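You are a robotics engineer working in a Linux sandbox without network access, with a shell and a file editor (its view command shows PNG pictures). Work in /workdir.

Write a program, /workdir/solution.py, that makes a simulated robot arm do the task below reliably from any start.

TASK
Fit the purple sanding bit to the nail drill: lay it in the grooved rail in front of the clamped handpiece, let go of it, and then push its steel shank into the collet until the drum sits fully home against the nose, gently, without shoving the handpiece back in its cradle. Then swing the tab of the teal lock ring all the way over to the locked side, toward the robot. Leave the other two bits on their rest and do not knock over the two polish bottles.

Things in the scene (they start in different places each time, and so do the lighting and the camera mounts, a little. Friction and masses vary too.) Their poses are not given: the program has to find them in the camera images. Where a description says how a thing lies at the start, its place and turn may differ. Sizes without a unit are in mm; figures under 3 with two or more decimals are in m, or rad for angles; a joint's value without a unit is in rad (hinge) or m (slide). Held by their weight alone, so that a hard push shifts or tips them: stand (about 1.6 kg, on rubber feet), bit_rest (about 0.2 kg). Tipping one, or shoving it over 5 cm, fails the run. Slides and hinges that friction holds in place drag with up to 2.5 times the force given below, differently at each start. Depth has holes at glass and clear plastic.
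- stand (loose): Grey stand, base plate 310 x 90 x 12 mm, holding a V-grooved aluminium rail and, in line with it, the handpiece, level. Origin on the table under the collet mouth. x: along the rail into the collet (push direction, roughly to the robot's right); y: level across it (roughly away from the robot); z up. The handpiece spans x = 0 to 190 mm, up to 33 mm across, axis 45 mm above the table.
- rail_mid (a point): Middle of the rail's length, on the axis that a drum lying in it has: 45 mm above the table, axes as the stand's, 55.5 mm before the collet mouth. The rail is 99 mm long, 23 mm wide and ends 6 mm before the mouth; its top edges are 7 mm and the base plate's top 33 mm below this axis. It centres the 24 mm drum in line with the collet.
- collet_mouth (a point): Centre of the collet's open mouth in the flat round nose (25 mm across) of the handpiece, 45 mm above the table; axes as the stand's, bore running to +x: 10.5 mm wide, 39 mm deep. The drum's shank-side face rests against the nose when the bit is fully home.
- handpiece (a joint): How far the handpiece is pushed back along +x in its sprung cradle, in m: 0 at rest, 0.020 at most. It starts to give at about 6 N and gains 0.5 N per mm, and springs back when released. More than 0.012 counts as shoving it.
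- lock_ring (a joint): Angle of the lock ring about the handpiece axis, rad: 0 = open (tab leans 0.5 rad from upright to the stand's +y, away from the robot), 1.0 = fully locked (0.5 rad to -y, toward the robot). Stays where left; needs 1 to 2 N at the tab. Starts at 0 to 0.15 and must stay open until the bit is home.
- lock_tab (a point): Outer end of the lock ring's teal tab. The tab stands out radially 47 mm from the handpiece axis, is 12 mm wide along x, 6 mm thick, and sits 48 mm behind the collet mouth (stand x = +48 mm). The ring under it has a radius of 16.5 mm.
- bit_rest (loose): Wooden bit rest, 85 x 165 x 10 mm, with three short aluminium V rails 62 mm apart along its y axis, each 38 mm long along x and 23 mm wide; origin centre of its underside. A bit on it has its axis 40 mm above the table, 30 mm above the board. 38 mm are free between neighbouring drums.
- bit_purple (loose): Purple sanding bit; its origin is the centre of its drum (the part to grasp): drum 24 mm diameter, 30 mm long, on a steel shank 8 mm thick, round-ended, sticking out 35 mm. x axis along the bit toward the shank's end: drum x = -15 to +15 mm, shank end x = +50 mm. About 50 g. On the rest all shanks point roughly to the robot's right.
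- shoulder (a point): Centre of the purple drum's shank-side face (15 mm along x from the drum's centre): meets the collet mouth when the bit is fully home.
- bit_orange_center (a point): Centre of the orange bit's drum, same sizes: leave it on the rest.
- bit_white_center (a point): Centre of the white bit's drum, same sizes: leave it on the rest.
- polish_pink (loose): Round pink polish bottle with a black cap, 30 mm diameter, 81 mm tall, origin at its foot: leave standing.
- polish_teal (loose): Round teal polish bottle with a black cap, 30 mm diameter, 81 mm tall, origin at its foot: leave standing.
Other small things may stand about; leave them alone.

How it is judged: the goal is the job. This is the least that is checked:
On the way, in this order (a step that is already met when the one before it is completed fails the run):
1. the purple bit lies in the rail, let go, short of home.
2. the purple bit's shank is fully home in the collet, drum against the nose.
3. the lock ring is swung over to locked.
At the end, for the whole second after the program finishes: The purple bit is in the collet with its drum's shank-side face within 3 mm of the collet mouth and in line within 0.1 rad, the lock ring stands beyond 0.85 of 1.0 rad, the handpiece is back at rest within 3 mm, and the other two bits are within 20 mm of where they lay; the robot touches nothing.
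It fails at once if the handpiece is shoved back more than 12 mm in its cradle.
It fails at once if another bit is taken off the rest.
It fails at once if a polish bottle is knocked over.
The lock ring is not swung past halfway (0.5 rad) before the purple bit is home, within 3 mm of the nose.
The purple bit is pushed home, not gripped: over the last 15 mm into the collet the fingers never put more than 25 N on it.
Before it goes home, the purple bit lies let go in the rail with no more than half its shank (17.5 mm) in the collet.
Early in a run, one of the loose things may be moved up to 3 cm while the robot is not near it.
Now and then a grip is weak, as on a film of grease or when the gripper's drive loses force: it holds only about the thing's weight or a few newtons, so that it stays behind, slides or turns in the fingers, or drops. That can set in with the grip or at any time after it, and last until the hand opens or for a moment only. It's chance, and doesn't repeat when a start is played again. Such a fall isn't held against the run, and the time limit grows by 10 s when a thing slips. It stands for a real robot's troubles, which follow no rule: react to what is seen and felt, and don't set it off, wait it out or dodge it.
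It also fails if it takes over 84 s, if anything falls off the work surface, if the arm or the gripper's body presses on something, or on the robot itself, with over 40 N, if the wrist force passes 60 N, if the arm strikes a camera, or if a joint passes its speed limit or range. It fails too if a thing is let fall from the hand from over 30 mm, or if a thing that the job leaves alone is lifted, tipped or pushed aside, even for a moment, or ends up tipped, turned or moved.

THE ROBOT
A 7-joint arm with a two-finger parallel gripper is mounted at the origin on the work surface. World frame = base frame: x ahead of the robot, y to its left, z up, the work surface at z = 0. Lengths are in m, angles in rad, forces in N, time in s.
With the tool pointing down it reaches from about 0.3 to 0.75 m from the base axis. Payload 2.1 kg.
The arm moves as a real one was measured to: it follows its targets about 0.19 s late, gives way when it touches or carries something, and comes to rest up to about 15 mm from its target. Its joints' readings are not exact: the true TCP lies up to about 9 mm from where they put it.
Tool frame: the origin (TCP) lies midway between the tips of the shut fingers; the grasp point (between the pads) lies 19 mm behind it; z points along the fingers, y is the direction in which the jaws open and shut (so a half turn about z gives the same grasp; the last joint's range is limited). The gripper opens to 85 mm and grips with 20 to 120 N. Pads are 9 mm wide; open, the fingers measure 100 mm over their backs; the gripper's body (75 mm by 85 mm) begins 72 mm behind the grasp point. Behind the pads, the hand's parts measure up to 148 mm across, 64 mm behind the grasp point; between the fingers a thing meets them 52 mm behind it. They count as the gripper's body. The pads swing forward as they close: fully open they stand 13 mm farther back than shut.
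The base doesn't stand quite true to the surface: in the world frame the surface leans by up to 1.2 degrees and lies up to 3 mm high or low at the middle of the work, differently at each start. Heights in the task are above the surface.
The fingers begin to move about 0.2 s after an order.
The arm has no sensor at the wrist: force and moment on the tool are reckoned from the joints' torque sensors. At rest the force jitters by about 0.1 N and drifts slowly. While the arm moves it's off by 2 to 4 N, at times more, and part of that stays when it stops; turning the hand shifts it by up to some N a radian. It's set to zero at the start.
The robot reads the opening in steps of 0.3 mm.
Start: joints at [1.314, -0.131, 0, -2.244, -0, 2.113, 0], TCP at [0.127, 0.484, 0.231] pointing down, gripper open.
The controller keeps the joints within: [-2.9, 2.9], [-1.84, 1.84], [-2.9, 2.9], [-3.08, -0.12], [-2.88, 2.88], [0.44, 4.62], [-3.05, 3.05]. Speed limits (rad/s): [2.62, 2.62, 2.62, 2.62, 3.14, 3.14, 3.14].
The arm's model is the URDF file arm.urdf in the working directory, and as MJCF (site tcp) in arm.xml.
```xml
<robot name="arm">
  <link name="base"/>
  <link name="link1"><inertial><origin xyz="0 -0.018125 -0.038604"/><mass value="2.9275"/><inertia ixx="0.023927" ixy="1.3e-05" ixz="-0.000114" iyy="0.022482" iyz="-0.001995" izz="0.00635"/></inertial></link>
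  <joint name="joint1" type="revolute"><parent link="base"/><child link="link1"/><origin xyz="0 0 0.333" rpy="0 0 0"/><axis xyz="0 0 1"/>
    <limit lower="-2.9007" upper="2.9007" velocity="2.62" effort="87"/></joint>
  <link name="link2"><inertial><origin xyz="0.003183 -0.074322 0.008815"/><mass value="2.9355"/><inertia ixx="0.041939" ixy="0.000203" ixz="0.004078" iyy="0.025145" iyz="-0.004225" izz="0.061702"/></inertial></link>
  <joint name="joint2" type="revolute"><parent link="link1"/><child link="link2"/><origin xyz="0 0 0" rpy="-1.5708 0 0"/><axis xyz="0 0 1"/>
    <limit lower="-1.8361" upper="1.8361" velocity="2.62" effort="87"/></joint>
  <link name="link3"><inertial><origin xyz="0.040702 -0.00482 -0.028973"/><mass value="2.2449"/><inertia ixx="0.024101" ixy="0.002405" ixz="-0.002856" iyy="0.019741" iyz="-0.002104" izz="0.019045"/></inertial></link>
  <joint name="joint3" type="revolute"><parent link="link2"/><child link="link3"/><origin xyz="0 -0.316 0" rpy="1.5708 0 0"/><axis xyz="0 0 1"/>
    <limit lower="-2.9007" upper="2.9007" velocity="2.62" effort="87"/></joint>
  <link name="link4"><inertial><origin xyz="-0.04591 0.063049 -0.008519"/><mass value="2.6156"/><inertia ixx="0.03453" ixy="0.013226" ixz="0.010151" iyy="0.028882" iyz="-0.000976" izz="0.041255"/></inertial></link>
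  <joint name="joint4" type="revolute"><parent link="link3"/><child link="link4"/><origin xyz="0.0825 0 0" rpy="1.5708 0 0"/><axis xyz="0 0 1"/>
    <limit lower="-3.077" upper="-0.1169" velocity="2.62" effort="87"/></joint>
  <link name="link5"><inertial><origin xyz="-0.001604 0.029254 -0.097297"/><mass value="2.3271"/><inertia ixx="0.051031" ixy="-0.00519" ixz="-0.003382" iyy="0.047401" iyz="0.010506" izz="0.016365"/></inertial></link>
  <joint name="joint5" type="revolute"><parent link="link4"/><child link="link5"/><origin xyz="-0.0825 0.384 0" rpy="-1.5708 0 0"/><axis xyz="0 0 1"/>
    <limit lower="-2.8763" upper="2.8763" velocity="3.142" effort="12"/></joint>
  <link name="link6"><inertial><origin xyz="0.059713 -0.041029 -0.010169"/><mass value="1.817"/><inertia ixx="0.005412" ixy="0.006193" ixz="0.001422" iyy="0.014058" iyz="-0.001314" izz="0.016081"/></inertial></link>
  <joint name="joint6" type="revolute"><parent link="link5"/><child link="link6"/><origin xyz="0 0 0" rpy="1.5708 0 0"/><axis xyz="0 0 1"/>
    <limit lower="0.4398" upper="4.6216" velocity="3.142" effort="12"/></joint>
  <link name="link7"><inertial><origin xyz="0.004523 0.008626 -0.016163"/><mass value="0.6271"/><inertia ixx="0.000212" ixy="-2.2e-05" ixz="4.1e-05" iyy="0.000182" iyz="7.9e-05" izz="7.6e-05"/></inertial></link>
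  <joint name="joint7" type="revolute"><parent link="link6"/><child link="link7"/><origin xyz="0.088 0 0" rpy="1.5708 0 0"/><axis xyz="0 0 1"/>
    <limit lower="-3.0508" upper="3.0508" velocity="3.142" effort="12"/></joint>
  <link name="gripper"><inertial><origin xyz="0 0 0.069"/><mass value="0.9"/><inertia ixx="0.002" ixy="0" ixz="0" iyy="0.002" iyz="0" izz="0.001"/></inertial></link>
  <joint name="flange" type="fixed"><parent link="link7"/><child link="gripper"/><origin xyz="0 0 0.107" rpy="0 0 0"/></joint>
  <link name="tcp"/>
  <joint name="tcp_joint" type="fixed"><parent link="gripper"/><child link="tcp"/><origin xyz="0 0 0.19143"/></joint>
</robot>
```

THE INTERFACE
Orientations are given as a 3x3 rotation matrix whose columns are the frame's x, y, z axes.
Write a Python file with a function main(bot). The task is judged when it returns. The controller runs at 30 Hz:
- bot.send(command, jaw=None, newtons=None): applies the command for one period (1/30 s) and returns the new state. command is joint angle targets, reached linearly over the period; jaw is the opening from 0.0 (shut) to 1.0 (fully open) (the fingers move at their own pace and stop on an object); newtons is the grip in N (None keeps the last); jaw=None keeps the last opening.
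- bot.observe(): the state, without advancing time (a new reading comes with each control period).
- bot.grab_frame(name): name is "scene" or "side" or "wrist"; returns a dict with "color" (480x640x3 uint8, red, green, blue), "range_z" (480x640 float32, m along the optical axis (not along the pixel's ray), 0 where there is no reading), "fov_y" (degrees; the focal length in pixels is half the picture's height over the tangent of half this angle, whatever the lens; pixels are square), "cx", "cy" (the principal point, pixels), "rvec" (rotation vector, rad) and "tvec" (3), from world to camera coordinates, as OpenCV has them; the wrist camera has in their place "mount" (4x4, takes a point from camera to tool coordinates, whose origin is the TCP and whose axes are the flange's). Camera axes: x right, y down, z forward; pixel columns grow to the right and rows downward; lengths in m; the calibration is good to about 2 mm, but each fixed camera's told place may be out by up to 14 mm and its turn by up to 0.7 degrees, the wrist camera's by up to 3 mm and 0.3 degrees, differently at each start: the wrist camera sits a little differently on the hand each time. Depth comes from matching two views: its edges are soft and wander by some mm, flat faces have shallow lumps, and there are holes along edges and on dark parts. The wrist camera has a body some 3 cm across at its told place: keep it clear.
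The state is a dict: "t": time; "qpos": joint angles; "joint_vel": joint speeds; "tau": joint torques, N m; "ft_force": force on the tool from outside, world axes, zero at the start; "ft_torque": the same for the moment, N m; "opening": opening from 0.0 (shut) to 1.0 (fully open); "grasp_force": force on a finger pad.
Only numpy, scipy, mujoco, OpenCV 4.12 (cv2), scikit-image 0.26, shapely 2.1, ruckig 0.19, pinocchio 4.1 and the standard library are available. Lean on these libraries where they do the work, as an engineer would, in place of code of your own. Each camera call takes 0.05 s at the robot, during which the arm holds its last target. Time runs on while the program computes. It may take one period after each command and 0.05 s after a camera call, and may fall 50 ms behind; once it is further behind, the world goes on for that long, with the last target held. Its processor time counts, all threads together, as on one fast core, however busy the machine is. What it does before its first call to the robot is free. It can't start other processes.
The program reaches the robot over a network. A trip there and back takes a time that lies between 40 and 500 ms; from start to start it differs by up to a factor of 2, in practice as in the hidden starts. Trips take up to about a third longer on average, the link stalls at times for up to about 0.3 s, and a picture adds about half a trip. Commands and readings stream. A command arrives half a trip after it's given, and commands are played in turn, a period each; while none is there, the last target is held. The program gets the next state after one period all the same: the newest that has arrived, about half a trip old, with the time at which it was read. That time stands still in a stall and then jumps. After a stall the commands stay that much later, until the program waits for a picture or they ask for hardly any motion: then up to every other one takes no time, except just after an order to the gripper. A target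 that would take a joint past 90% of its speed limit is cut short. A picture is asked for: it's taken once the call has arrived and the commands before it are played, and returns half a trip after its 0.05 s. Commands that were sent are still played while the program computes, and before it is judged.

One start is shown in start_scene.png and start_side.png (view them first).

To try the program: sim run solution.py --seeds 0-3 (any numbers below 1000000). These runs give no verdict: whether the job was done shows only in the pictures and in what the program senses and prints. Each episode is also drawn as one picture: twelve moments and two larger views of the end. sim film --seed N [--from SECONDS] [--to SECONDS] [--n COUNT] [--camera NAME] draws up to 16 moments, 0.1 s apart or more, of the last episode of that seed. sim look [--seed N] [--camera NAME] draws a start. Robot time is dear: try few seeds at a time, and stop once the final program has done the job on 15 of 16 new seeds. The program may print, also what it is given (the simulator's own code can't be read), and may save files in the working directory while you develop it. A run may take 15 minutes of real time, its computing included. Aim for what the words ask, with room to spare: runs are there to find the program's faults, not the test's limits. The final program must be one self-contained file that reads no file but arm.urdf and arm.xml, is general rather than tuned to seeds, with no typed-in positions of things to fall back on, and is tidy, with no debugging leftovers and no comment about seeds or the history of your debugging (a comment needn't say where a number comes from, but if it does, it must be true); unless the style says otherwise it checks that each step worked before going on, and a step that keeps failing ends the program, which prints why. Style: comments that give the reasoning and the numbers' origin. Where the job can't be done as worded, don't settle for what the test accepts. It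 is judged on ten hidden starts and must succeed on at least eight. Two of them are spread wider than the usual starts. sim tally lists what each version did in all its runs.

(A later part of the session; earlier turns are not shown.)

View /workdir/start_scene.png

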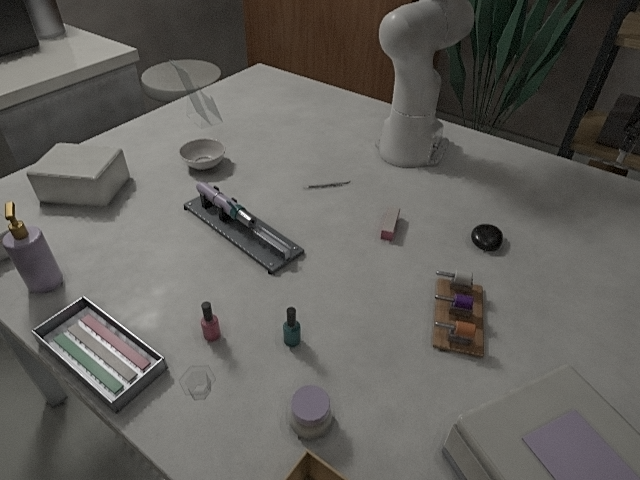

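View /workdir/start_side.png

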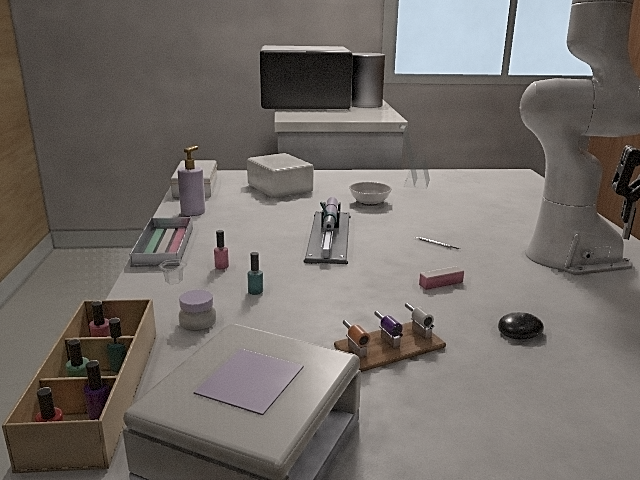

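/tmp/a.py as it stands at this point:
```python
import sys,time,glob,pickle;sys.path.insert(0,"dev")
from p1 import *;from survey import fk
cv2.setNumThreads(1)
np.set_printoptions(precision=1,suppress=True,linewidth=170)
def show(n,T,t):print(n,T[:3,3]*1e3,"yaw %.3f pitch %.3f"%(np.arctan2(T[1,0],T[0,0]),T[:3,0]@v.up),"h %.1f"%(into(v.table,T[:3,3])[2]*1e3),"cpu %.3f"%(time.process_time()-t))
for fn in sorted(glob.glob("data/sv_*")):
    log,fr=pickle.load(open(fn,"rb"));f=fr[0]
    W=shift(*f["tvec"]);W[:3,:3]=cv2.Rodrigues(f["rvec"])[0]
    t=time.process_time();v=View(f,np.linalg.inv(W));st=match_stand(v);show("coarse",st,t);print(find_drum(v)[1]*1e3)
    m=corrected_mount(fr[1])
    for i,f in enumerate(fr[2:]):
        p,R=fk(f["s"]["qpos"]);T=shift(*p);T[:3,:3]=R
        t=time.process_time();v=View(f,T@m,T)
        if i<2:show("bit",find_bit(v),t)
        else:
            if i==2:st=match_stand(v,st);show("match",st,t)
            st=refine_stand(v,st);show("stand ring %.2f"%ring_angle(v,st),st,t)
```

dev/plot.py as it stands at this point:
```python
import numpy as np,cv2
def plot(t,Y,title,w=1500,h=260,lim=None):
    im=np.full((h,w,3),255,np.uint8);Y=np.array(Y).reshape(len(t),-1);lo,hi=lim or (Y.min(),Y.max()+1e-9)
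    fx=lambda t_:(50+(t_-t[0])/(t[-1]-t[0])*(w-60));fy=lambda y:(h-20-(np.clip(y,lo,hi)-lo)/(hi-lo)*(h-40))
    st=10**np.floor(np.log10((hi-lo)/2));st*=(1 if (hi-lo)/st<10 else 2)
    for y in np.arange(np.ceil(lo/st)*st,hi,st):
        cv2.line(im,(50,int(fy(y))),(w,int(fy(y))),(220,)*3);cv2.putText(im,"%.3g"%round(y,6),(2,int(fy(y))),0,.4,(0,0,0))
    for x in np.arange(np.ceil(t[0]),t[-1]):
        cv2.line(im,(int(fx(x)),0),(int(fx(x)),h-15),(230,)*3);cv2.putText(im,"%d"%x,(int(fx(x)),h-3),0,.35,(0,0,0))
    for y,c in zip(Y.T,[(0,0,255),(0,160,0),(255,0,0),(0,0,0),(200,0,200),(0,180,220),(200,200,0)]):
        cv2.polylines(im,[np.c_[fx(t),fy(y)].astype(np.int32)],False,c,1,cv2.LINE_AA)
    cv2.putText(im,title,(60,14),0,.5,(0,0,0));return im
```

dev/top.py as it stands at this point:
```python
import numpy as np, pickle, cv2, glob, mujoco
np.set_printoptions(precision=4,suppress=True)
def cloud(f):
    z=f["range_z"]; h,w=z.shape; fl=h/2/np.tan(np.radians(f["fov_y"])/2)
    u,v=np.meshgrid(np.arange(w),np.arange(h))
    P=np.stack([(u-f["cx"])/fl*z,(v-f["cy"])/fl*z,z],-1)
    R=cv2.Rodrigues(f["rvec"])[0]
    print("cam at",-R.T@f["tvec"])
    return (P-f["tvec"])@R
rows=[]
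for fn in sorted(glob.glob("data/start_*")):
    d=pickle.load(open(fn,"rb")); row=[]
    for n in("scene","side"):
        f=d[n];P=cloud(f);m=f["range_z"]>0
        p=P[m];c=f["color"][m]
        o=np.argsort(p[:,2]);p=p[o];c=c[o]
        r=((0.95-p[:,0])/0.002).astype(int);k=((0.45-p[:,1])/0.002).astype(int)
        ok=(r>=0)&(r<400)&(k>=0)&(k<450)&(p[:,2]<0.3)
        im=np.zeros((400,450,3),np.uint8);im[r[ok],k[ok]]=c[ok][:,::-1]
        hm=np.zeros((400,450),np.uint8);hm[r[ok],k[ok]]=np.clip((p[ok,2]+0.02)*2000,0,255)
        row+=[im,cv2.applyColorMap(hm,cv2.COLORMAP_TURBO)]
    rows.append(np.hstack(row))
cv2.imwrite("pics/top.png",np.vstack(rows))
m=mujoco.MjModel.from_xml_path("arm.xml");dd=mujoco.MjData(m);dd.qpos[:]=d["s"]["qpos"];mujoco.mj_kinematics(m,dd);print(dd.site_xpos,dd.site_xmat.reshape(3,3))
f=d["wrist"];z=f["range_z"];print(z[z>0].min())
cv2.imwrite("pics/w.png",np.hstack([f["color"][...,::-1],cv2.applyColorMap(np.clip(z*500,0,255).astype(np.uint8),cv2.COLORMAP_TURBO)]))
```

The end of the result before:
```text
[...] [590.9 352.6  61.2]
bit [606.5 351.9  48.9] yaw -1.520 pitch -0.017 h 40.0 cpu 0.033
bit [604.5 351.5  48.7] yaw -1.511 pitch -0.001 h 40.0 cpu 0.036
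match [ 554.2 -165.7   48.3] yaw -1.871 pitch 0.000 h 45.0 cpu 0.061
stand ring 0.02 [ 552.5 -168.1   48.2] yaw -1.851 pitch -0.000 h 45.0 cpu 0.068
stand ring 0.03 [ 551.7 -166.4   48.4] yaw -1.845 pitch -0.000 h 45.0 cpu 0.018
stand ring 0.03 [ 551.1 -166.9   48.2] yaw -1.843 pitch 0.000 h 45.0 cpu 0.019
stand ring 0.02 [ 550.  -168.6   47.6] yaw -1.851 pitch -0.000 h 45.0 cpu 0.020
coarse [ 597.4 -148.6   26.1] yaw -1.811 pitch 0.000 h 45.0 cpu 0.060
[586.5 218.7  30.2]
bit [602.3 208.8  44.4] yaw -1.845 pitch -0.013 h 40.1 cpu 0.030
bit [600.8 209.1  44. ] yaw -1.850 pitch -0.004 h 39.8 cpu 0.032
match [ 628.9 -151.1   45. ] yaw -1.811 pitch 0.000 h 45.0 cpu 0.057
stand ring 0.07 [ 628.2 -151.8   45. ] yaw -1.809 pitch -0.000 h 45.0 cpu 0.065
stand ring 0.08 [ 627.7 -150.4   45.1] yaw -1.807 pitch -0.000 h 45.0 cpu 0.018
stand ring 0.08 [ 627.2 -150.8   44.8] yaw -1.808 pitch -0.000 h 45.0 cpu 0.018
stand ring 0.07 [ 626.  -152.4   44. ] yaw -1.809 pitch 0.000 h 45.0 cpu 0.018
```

```bash
cd /workdir; cat > dev/p2.py <<'E'
# --------------------------------------------------------------------------------------- arm

class Model:
    """The arm's kinematics, and what it takes to make the real arm follow a path.

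    Recorded moves show that the arm is pulled to its target by a spring and damper at each joint
    and another pair at the flange, against dry friction. The figures were fitted to those moves.
    """

    JOINT_SPRING = np.diag([40.0, 30, 50, 25, 35, 25, 10])
    JOINT_DAMPER = np.diag([4.0, 6, 5, 5, 3, 2, 1])
    FLANGE_SPRING = np.diag([400.0] * 3 + [15.0] * 3)
    FLANGE_DAMPER = np.diag([35.0] * 3 + [2.0] * 3)
    FRICTION_PLUS = np.array([0.62, 0.42, 0.45, 1.15, 0.6, 0.66, 0.40])
    FRICTION_MINUS = np.array([0.62, 1.90, 0.45, 0.58, 0.6, 0.58, 0.40])

    def __init__(self):
        self.model = mujoco.MjModel.from_xml_path("arm.xml")
        self.data = mujoco.MjData(self.model)
        self.flange = self.model.body("gripper").id
        self.low, self.high = self.model.jnt_range.T + np.array([[0.06], [-0.06]])

    def pose(self, q):
        self.data.qpos[:] = q
        mujoco.mj_kinematics(self.model, self.data)
        pose = shift(*self.data.site_xpos[0])
        pose[:3, :3] = self.data.site_xmat[0].reshape(3, 3)
        return pose

    def _jacobians(self):
        """The Jacobians of the TCP and the flange at the joints last given to pose()."""
        tcp, flange = np.zeros((2, 6, 7))
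        mujoco.mj_comPos(self.model, self.data)
        mujoco.mj_jacSite(self.model, self.data, tcp[:3], tcp[3:], 0)
        mujoco.mj_jacBody(self.model, self.data, flange[:3], flange[3:], self.flange)
        return tcp, flange

    def solve(self, goal, q):
        """Joints for a TCP pose, by Newton steps from q. Joint 3, the spare one, stays put."""
        q, free = q.copy(), [0, 1, 3, 4, 5, 6]
        for _ in range(30):
            pose = self.pose(q)
            error = np.r_[goal[:3, 3] - pose[:3, 3],
                          cv2.Rodrigues(goal[:3, :3] @ pose[:3, :3].T)[0].ravel()]
            if abs(error).max() < 1e-6:
                break
            jacobian = self._jacobians()[0][:, free]
            step = np.linalg.solve(jacobian.T @ jacobian + 1e-5 * np.eye(6), jacobian.T @ error)
            q[free] += step / max(1, abs(step).max() / 0.4)
        if abs(error).max() > 1e-3 or (q < self.low)[:6].any() or (q > self.high)[:6].any():
            raise StepFailed(f"{goal[:3, 3].round(3)} is out of reach")
        return np.clip(q, self.low, self.high)  # the last joint may fall a little short of a turn

    def lead(self, q, velocity, acceleration, heading, force):
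        """How far the target must lead q to overcome friction, drag and inertia and exert `force`.

        `heading` says, from -1 to 1, which way each joint is meant to slide.
        """
        self.pose(q)
        tcp, flange = self._jacobians()
        torque = np.zeros(7)
        self.data.qacc[:] = acceleration
        mujoco.mj_rne(self.model, self.data, 1, torque)
        gravity = np.zeros(7)                   # the arm carries its own weight already
        mujoco.mj_rne(self.model, self.data, 0, gravity)
        torque += (heading * np.where(heading > 0, self.FRICTION_PLUS, self.FRICTION_MINUS)
                   + (self.JOINT_DAMPER + flange.T @ self.FLANGE_DAMPER @ flange) @ velocity
                   + tcp[:3].T @ force - gravity)
        return np.linalg.solve(self.JOINT_SPRING + flange.T @ self.FLANGE_SPRING @ flange, torque)


class Robot:
    """Straight-line moves, the gripper and the cameras."""

    GRIP = 50           # ample for a 50 g bit, which a grip can't harm
    BUMP = 14           # the force reading is off by 2 to 4 N in motion; this much is a contact

    def __init__(self, bot):
        self.model = Model()
        self.bot = bot
        self.state = bot.observe()
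        self.q = self.state["qpos"].copy()      # where the arm is meant to be
        self.velocity = np.zeros(7)
        self.heading, self.next_heading = np.zeros(7), np.zeros(7)
        self.payload = 0.0
        self.effort = np.zeros(3)               # extra force to exert at the TCP
        self.jaw = JAW_SPAN
        self.forces = deque([np.zeros(3)], maxlen=4)
        self.asked = deque([self.target[:3, 3]], maxlen=40)
        self.delays = []
        self.mount = corrected_mount(self._grab("wrist"))

    @property
    def target(self):
        return self.model.pose(self.q)

    @property
    def pose(self):
        return self.model.pose(self.state["qpos"])

    @property
    def force(self):
        return np.mean(self.forces, axis=0)

    @property
    def opening(self):
        return self.state["opening"] * JAW_SPAN

    @property
    def lag(self):
        """Periods from a command to the reading that shows it: measured as 0.8 of a picture's wait."""
        return int(np.clip(round(0.8 * np.percentile(self.delays, 40) / DT), 3, 30))

    def step(self, q=None):
        """One control period, heading for q or holding still."""
        q = self.q if q is None else q
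        velocity = (q - self.q) / DT
        acceleration = np.clip((velocity - self.velocity) / DT, -4, 4)
        self.q, self.velocity = q, velocity
        moving = abs(velocity) > 5e-4
        self.next_heading[moving] = np.sign(velocity[moving])
        # A reversal is spread over three periods to keep the target's speed low.
        self.heading += np.clip(self.next_heading - self.heading, -0.7, 0.7)
        lead = self.model.lead(q, velocity, acceleration, self.heading,
                               self.effort + self.payload * UP)
        self.state = self.bot.send(q + lead, self.jaw / JAW_SPAN, self.GRIP)
        self.forces.append(self.state["ft_force"])
        self.asked.append(self.target[:3, 3])

    def wait(self, seconds):
        for _ in range(round(seconds / DT)):
            self.step()

    def behind(self):
        """The TCP's error against where it was meant to be when the latest reading was taken."""
        return self.asked[max(-len(self.asked), -1 - self.lag)] - self.pose[:3, 3]

    def move(self, goal, speed=0.25):
        """A straight minimum-jerk move at this mean speed. It backs off and fails if it meets something."""
        start, q_start = self.target, self.q
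        # Pointing down, the hand's yaw is joint 1 minus joint 7. Seeding the solver with that
        # picks the way round that keeps joint 7 in its range.
        seed = q_start.copy()
        seed[0] = np.arctan2(goal[1, 3], goal[0, 3])
        seed[6] = (seed[0] - np.arctan2(goal[1, 0], goal[0, 0]) + np.pi) % (2 * np.pi) - np.pi
        q_goal = self.model.solve(goal, seed)
        length = distance(start, goal)
        # At most 1.5 m/s2, and joint speeds peaking at about half their limits.
        seconds = max(length / speed, 2 * np.sqrt(length), abs(q_goal - q_start).max() / 0.8, 0.3)
        free_force, effort = self.force, self.effort
        for u in np.linspace(0, 1, int(seconds / DT) + 2)[1:]:
            s = u ** 3 * (10 - 15 * u + 6 * u * u)
            q = q_start + s * (q_goal - q_start)
            pose = self.model.pose(q)
            pose[:3, 3] = start[:3, 3] + s * (goal[:3, 3] - start[:3, 3])
            self.effort = (1 - s) * effort
            self.step(self.model.solve(pose, q))
            if min(np.linalg.norm(self.force), np.linalg.norm(self.force - free_force)) > self.BUMP:
                for q in np.linspace(self.q, self.state["qpos"], 15)[1:]:
                    self.step(q)
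                raise StepFailed("the hand met something on its way")

    def settle(self, tolerance=None):
        """Wait for the arm to stop; with a tolerance, also work off the error that remains."""
        self.wait(self.lag * DT)
        for _ in range(45):
            error = self.behind()
            close = tolerance is None or np.linalg.norm(error) < tolerance
            if close and abs(self.state["joint_vel"]).max() < 0.008:
                break
            if not close:
                # Lean each joint toward its place, and build up a force against what the
                # friction figures miss. The cap keeps it gentle if the hand rests on something.
                off = self.q - self.state["qpos"]
                self.next_heading = np.where(abs(off) > 5e-4, np.sign(off), self.next_heading)
                self.effort = np.clip(self.effort + self.gain * error * DT, -2.5, 2.5)
            self.step()

    @property
    def gain(self):
        """Integral gain, N/(m s): on a 400 N/m arm it takes up 40% of an error per lag."""
        return 0.4 * 400 / (self.lag * DT)

    def set_jaw(self, opening):
        """Order an opening and wait until the fingers have stopped."""
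        self.jaw = opening
        before = self.opening
        self.wait(self.lag * DT + 0.2)
        readings = deque(maxlen=4)
        for _ in range(45):
            read_at = self.state["t"]
            self.step()
            if self.state["t"] > read_at:       # a stalled link repeats the last reading
                readings.append(self.opening)
            started = abs(self.opening - before) > 0.001 or abs(self.opening - opening) < 0.001
            if started and len(readings) == 4 and np.ptp(readings) < 0.0004:
                break

    def rise(self, height):
        """Go straight up to this height, unless already above it."""
        if self.target[2, 3] < height - 0.002:
            self.move(shift(z=height - self.target[2, 3]) @ self.target)

    def _grab(self, name):
        before = self.bot.observe()["t"]
        picture = self.bot.grab_frame(name)
        self.state = self.bot.observe()
        self.delays.append(self.state["t"] - before)
        return picture

    def look(self):
        """A wrist picture, taken at rest so that the joint readings belong to it."""
        self.settle()
        picture = self._grab("wrist")
        return View(picture, self.pose @ self.mount, self.pose)

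    def look_from(self, name):
        picture = self._grab(name)
        world_to_camera = shift(*picture["tvec"])
        world_to_camera[:3, :3] = cv2.Rodrigues(picture["rvec"])[0]
        return View(picture, np.linalg.inv(world_to_camera))

    def say(self, text):
        print(f"{self.state['t']:5.1f} s  {text}")


E
cat > dev/p3.py <<'E'
# -------------------------------------------------------------------------------------- task

SURVEY_HEIGHT = 0.15            # from here the wrist camera takes in about 0.4 x 0.3 m
CARRY_HEIGHT = 0.125            # clears the 81 mm bottles even if the bit droops

# Where the pads take the bit: `along` its axis, on a part of this `radius`, with the TCP `depth`
# below the axis, coming down with `room` between each pad and the bit.
Grasp = namedtuple("Grasp", "along radius depth room")
# In order of preference. The first lies toward the shank, which draws the centre of mass that
# way, and brings the fingertips about level with a rail's top edges. The others, down to a
# pinch of the shank, are for a bit that has fallen close to something.
GRASPS = [Grasp(along, radius, depth, room) for depth, (along, radius), room in product(
    (0.0075, 0.004),
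    ((0.005, DRUM_R), (-0.008, DRUM_R), (0.024, SHANK_R), (0.038, SHANK_R)),
    (0.011, 0.006, 0.003))]


def choose_grasp(view, bit):
    """The first grasp that leaves the hand clear of everything in the picture but the bit."""
    # Soft depth edges put points in mid-air; they are known by their steep slope.
    steep = cv2.morphologyEx(cv2.medianBlur(view.depth, 3), cv2.MORPH_GRADIENT, np.ones((3, 3))) > 0.004
    points = view.points[view.valid & ~steep & (view.height > 0.004)]
    points = points[into(view.tool, points)[:, 2] > 0.005]          # not the hand itself
    x, y, z = into(bit, points).T
    girth = np.where(x < DRUM_HALF + 0.003, DRUM_R, SHANK_R) + 0.003
    own = (x > -DRUM_HALF - 0.003) & (x < SHANK_END + 0.003) & (abs(y) < girth) & (abs(z) < girth)
    x, y, z = into(levelled(bit, view.up), points[~own]).T
    for grasp in GRASPS:
        above_tips, back = z + grasp.depth, grasp.radius + grasp.room + FINGER_THICK
        # The hand as boxes (from height, half length, half width), 2 mm oversize: fingertips and
        # their thicker upper parts as the wrist camera shows them, then linkage, then body.
        boxes = ((-0.001, PAD_HALF + 0.002, back + 0.002), (0.020, 0.012, back + 0.008),
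                 (0.055, 0.022, back + 0.040), (0.088, 0.040, 0.076))
        inside = np.any([(above_tips > low) & (abs(x - grasp.along) < length) & (abs(y) < width)
                         for low, length, width in boxes], axis=0)
        if (inside & (abs(y) > grasp.radius + 0.003)).sum() < 12:
            return grasp
    raise StepFailed("there is no room for the fingers around the purple bit")


def approach_bit(robot):
    """Bring the wrist camera over the purple bit, wherever it lies; return the view and its pose."""
    robot.rise(CARRY_HEIGHT)
    goal = robot.target
    for name in ("scene", "side"):
        try:
            goal[:3, 3] = find_drum(robot.look_from(name))[1]
            break
        except StepFailed:      # hidden from both, it is most likely under the hand
            continue
    robot.move(hand_at(frame_along([*goal[:2, 3], SURVEY_HEIGHT], [0, -1, 0], UP), x=-0.02))
    view = robot.look()
    bit = find_bit(view)
    # Two looks must agree, since the bit may be rolling or its rest being moved.
    for _ in range(4):
        height = max(into(view.table, bit[:3, 3])[2], 0)
        robot.move(hand_at(levelled(bit, view.up), z=0.105 - height))
        view = robot.look()
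        bit, before = find_bit(view), bit
        if distance(bit, before) < 0.006:
            return view, bit
    raise StepFailed("the purple bit does not lie still")


def held_bit(robot, view, grasp):
    """The bit's pose in the tool's frame; fails if it is no longer between the pads."""
    if robot.opening < grasp.radius:
        raise StepFailed("the bit slipped out of the fingers")
    bit = np.linalg.inv(view.tool) @ find_bit(view)
    if off_axis(np.array([0, 0, -grasp.depth]), bit[:3, 3], bit[:3, 0]) > 0.02:
        raise StepFailed("the bit did not come along with the hand")
    # The flat pads centre it and square it; it can only slide and pitch between them.
    axis = bit[:3, 0] * [1, 0, 1]
    return frame_along(bit[:3, 3] * [1, 0, 1], axis, np.cross(axis, [0, 1.0, 0]))


def pick(robot, view, bit):
    """Grasp the bit and lift it to carrying height."""
    grasp = choose_grasp(view, bit)
    robot.jaw = 2 * (grasp.radius + grasp.room)

    def hand(z):
        return hand_at(levelled(bit @ shift(grasp.along), view.up), z=z)

    # A last look from just above the drum: the estimate drifts 0.3 mm per cm of descent.
    robot.move(hand(DRUM_R + 0.008), speed=0.1)
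    view = robot.look()
    bit, before = find_bit(view), bit
    if distance(bit, before) > 0.008:
        raise StepFailed("the purple bit moved")
    robot.move(hand(-grasp.depth), speed=0.04)
    robot.settle(0.0008)
    if np.linalg.norm(robot.behind()) > 0.004:
        raise StepFailed("the fingers did not get down beside the bit")
    grasped_at = robot.target
    robot.set_jaw(0)
    if abs(robot.opening - 2 * grasp.radius) > 0.004:
        raise StepFailed(f"the fingers closed to {robot.opening * 1e3:.0f} mm, not on the bit")

    # Try the grip on a short lift, from which a slipping bit only falls back where it lay.
    robot.payload = BIT_WEIGHT
    robot.move(shift(z=0.012) @ grasped_at, speed=0.025)
    held = held_bit(robot, robot.look(), grasp)
    expected = np.linalg.inv(grasped_at) @ bit
    if distance(held, expected) > 0.004 or np.linalg.norm(held[:3, 0] - expected[:3, 0]) > 0.2:
        robot.move(grasped_at, speed=0.025)
        raise StepFailed("the bit slid or turned in the fingers")
    robot.rise(CARRY_HEIGHT)
    return grasp


def survey_stand(robot, stand):
    """Find the stand from above, starting from a guess that may be some cm out."""
    for _ in range(3):
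        # 25 mm to the side puts the camera over the axis and a held bit out of its way.
        goal = hand_at(stand, -0.045, -0.025)
        goal[2, 3] = CARRY_HEIGHT
        robot.move(goal, speed=0.2)
        view = robot.look()
        stand, guess = match_stand(view, stand), stand
        try:
            return view, refine_stand(view, stand)
        except StepFailed:
            if distance(stand, guess) < 0.005:  # a better standpoint won't help
                raise
    raise StepFailed("the stand can't be made out")


def lay(robot, stand, grasp):
    """Lay the held bit in the rail and let go; return the stand as seen from close by."""
    lay_x = -SHANK_END - 0.010                  # shank's end 10 mm short of the mouth

    def hand(held, gap):
        # If the bit has pitched in the fingers the hand leans to level it, up to the 0.55 rad
        # at which its body would come down to bottle height. What is left raises the drum, so
        # that the low end just touches: the shank has 10 mm to drop in the groove.
        droop = np.arctan2(held[2, 0], -held[0, 0])
        left = droop - np.clip(droop, -0.3, 0.55)
        lift = max(DRUM_HALF * abs(np.sin(left)), (SHANK_END - SHANK_R) * np.sin(left) - 0.010)
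        return stand @ shift(lay_x, 0, lift + gap) @ pitch(left) @ np.linalg.inv(held)

    view, stand = survey_stand(robot, stand)
    robot.move(hand(held_bit(robot, view, grasp), 0.018), speed=0.08)
    view = robot.look()
    stand = refine_stand(view, stand)
    # The groove centres the drum over the last millimetre, which it is left to fall.
    robot.move(hand(held_bit(robot, view, grasp), 0.001), speed=0.025)
    robot.settle(0.0015)
    robot.payload = 0
    robot.set_jaw(2 * grasp.radius + 0.016)
    robot.move(shift(z=0.035) @ robot.target, speed=0.06)
    return stand


def shoulder_gap(view, stand):
    """How far the drum's face is from the nose, or None if the bit is not lying in the rail."""
    x, y, z = into(stand, find_bit(view, stand[:3, 0])[:3, 3])
    return -DRUM_HALF - x if np.hypot(y, z) < 0.004 and RAIL_START < x < 0 else None


def lies_ready(view, stand, bit):
    """Whether the bit lies in the rail with its shank toward the collet."""
    return bit[:3, 0] @ stand[:3, 0] > 0.95 and shoulder_gap(view, stand) is not None


def press(robot, path, direction, speed, limit):
    """Lead the shut fingertips along a path of poses that pushes something in `direction`.

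    The arm is a soft spring, so a load holds it back. An integral of the error makes that up, and
    at the path's end the force is raised slowly until the fingers get there. The push is over when
    they do, or when the resistance reaches `limit`. Returns the resistance at that moment.
    """
    free_force = robot.force
    lengths = np.cumsum([0] + [distance(a, b) for a, b in zip(path, path[1:])])
    corners = np.array([pose[:3, 3] for pose in path])
    pose, done, elapsed, overtime = path[0].copy(), 0.0, 0.0, 0.0
    while overtime < 3:
        # Readings are a lag old, so creep at the end: at 6 mm/s a stop costs about 1 N more.
        elapsed += DT
        done = min(lengths[-1], done + DT * min(speed, 0.06 * elapsed, 0.006 + 1.2 * (lengths[-1] - done)))
        pose[:3, 3] = [np.interp(done, lengths, corner) for corner in corners.T]
        effort = robot.effort + robot.gain * robot.behind() * DT
        along = effort @ direction
        across = np.clip(effort - along * direction, -4, 4)
        if done == lengths[-1]:
            overtime += DT
            along += 1.5 * DT
        robot.effort = across + min(along, limit) * direction
        robot.step(robot.model.solve(pose, robot.q))
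        resistance = (free_force - robot.force) @ direction
        if resistance > limit or (corners[-1] - robot.pose[:3, 3]) @ direction < 0.0005:
            break
    return resistance


class Job:
    """The three steps. Each looks afresh at where things are, so it can simply be run again."""

    def __init__(self, robot):
        self.robot = robot
        self.stand = None
        self.tries = 0

    def run(self):
        for step, attempts in ((self.find_stand, 3), (self.lay_bit, 5), (self.push_home, 3),
                               (self.lock, 3)):
            for self.tries in range(attempts):
                try:
                    step()
                    break
                except StepFailed as failure:
                    self.robot.say(f"{step.__name__}: {failure}")
                    self.stand_clear()
            else:
                self.robot.say(f"giving up: {step.__name__} failed {attempts} times")
                return
        self.robot.say("done: the bit is home and the ring is locked")

    def stand_clear(self):
        """Let go of whatever is held, setting it down first, and go straight up."""
        robot = self.robot
        robot.settle()
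        if robot.jaw == 0 and robot.opening > 0.003:
            free_force, pose = robot.force, robot.target
            while robot.payload and (robot.force - free_force)[2] < 4 and pose[2, 3] > -0.01:
                pose[2, 3] -= 0.03 * DT
                robot.step(robot.model.solve(pose, robot.q))
            robot.move(robot.pose)              # take the pressure off before opening
            robot.set_jaw(robot.opening + 0.008)
        robot.payload = 0
        robot.rise(CARRY_HEIGHT)

    def look_at_stand(self, x, y, z):
        """Look with the TCP at this place in the stand's frame, and update the stand's pose."""
        self.robot.move(hand_at(self.stand, x, y, z), speed=0.12)
        view = self.robot.look()
        self.stand = refine_stand(view, self.stand)
        return view

    def find_stand(self):
        self.stand = levelled(match_stand(self.robot.look_from("scene")), UP)

    def lay_bit(self):
        robot = self.robot
        view, bit = approach_bit(robot)
        grasp = pick(robot, view, bit)
        self.stand = lay(robot, self.stand, grasp)
        robot.jaw = 0
        view = self.look_at_stand(-0.085, 0, 0.035)
        if not lies_ready(view, self.stand, find_bit(view)):
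            raise StepFailed("the bit is not lying straight in the rail")
        robot.say("the bit lies in the rail")

    def push_home(self):
        robot = self.robot
        robot.jaw = 0
        gap = shoulder_gap(self.look_at_stand(-0.085, 0, 0.035), self.stand)
        if gap is None:
            raise StepFailed("the bit has left the rail")
        # The fingertips push 2.5 mm below the axis: low, so that the bit doesn't tip onto its
        # shank, yet 4.5 mm above the rail's edges.
        height = -0.0025
        home = -2 * DRUM_HALF - PAD_HALF
        start = home - gap - 0.007
        robot.move(hand_at(self.stand, start, 0, DRUM_R + 0.008), speed=0.08)
        robot.move(hand_at(self.stand, start, 0, height), speed=0.04)
        robot.settle(0.001)
        # The cradle starts to give at 6 N. Aiming 1.5 mm past home covers the error in the
        # nose's place, and bounds how far the handpiece can be moved whatever the force.
        path = [robot.target, hand_at(self.stand, home + 0.0015 * (1 + self.tries), 0, height)]
        force = press(robot, path, self.stand[:3, 0], speed=0.02, limit=6 + 2 * self.tries)
        reached = into(self.stand, robot.pose[:3, 3])[0]
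        robot.move(hand_at(self.stand, reached - 0.010, 0, height + 0.002), speed=0.02)
        gap = shoulder_gap(self.look_at_stand(reached - 0.025, 0, 0.05), self.stand)
        if gap is None:
            raise StepFailed("the bit has left the rail")
        if gap > 0.0015:
            raise StepFailed(f"the drum stopped {gap * 1e3:.1f} mm short, at {force:.1f} N")
        robot.say(f"the bit is home (gap {gap * 1e3:.1f} mm, last push {force:.1f} N)")

    def lock(self):
        robot = self.robot
        clear = TAB_R + 0.015
        robot.rise((self.stand @ shift(z=clear))[2, 3])
        lean = TAB_LEAN - ring_angle(self.look_at_stand(RING_X - 0.02, 0.015, clear), self.stand)

        def hand(lean, aside=0.0):
            # A finger's back pushes the tab, overlapping its end by 8 mm: far out, where the ring
            # turns most easily. Up to upright the tab's corner bears on the finger; after that
            # the fingertip bears on the tab's face.
            overlap = 0.008
            radius, below = (TAB_R, overlap) if lean > 0 else (TAB_R - overlap, 0)
            y = radius * np.sin(lean) + TAB_HALF * np.cos(lean) + FINGER_THICK
            z = radius * np.cos(lean) - TAB_HALF * np.sin(lean) - below
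            return hand_at(self.stand, RING_X, y + aside, z)

        start = hand(lean, aside=0.007)
        robot.move(hand_at(self.stand, *into(self.stand, start[:3, 3])[:2], clear - 0.005), speed=0.08)
        robot.move(start, speed=0.04)
        robot.settle(0.0015)
        # Aim 0.08 rad past the stop. Some 8 N at this height would begin to tip the stand.
        path = [start] + [hand(a) for a in np.linspace(lean, -TAB_LEAN - 0.08, 12)]
        force = press(robot, path, -self.stand[:3, 1], speed=0.02, limit=5.5 + self.tries)
        _, y, z = into(self.stand, robot.pose[:3, 3])
        robot.move(hand_at(self.stand, RING_X, y + 0.008, z + 0.003), speed=0.02)
        robot.move(hand_at(self.stand, RING_X, y + 0.008, clear), speed=0.08)
        view = self.look_at_stand(-0.04, -0.015, clear + 0.01)
        angle, gap = ring_angle(view, self.stand), shoulder_gap(view, self.stand)
        if angle < 0.94:
            raise StepFailed(f"the ring stopped at {angle:.2f} rad, at {force:.1f} N")
        if gap is None or gap > 0.002:
            raise StepFailed("the bit is no longer home")
        robot.say(f"the ring is locked (at {angle:.2f} rad, last push {force:.1f} N)")


def main(bot):
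    cv2.setNumThreads(1)                        # every thread's time counts
    Job(Robot(bot)).run()
E
cat > dev/rec.py <<'E'


_main = main
def main(bot):
    import pickle, sys
    log, frames = [], []
    class B:
        def observe(s): return bot.observe()
        def send(s, q, j=None, n=None):
            st = bot.send(q, j, n); fr = sys._getframe(1); r = fr.f_locals["self"]
            log.append((r.q.copy(), st, np.array(q), r.effort.copy(), r.lag, fr.f_back.f_code.co_name)); return st
        def grab_frame(s, n):
            f = bot.grab_frame(n); frames.append(dict(f, s=bot.observe(), name=n)); return f
    try: _main(B())
    finally:
        k = int(abs([f for f in frames if f["name"] == "scene"][0]["tvec"][0]) * 1e6); print("rec", k)
        pickle.dump((log, frames), open("/workdir/data/r_%d.pkl" % k, "wb"))
E
cat > dev/mk.sh <<'E'
cd /workdir; cat dev/p1.py dev/p2.py dev/p3.py > solution.py; cat solution.py dev/rec.py > dev/run.py
E
cat > dev/show.py <<'E'
import sys,pickle;sys.path[:0]=["dev","."]
from solution import *;from plot import plot
log,fr=pickle.load(open("data/r_%s.pkl"%sys.argv[1],"rb"));m=Model()
t=np.array([l[1]["t"] for l in log]);pr=np.array([m.pose(l[0])[:3,3] for l in log]);pm=np.array([m.pose(l[1]["qpos"])[:3,3] for l in log])
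i=np.maximum(np.arange(len(t))-np.array([l[4] for l in log]),0)
a,b=(float(x) for x in sys.argv[2:4]) if len(sys.argv)>2 else (0,999);k=(t>a)&(t<b)
A=lambda f:np.array([f(l) for l in log])
cv2.imwrite("pics/w.png",np.vstack([plot(t[k],(pr[i]-pm)[k]*1e3,"ref(lagged)-meas mm",lim=(-8,8)),plot(t[k],(A(lambda l:l[0])[i]-A(lambda l:l[1]["qpos"]))[k]*1e3,"q mrad",lim=(-20,20)),plot(t[k],A(lambda l:l[1]["ft_force"])[k],"F"),plot(t[k],A(lambda l:l[3])[k],"effort",h=170),plot(t[k],np.c_[pm[:,2]*1e3,A(lambda l:l[1]["opening"])*85,A(lambda l:l[1]["grasp_force"])][k],"z, opening, grasp",lim=(0,160),h=220)]))
c=[cv2.putText(cv2.resize(f["color"][...,::-1],(480,360),interpolation=cv2.INTER_AREA),"%.1f"%f["s"]["t"],(5,20),0,.7,(0,0,255),2) for f in fr if f["name"]=="wrist" and a<f["s"]["t"]<b][1:]
c+=[c[0]*0]*(-len(c)%4);cv2.imwrite("pics/d.png",np.vstack([np.hstack(c[j:j+4]) for j in range(0,len(c),4)]))
E
sh dev/mk.sh; sim run dev/run.py --seeds 1
```

```text
seed 1: ran (32.24 s, 0.39 s of it while the program computed)
  peaks (forces smoothed over 0.04 s; joint_speed as a share of its limit): {'wrist_N': 3.69, 'joint_speed': 0.45}
  printed:
     16.0 s  the bit lies in the rail
     22.6 s  the bit is home (gap 1.1 mm, last push -1.8 N)
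     30.8 s  the ring is locked (at 1.01 rad, last push 1.7 N)
     30.8 s  done: the bit is home and the ring is locked
    rec 258459
seed 1 drawn, picture: /workdir/pics/film_7_1.png
1 run
```

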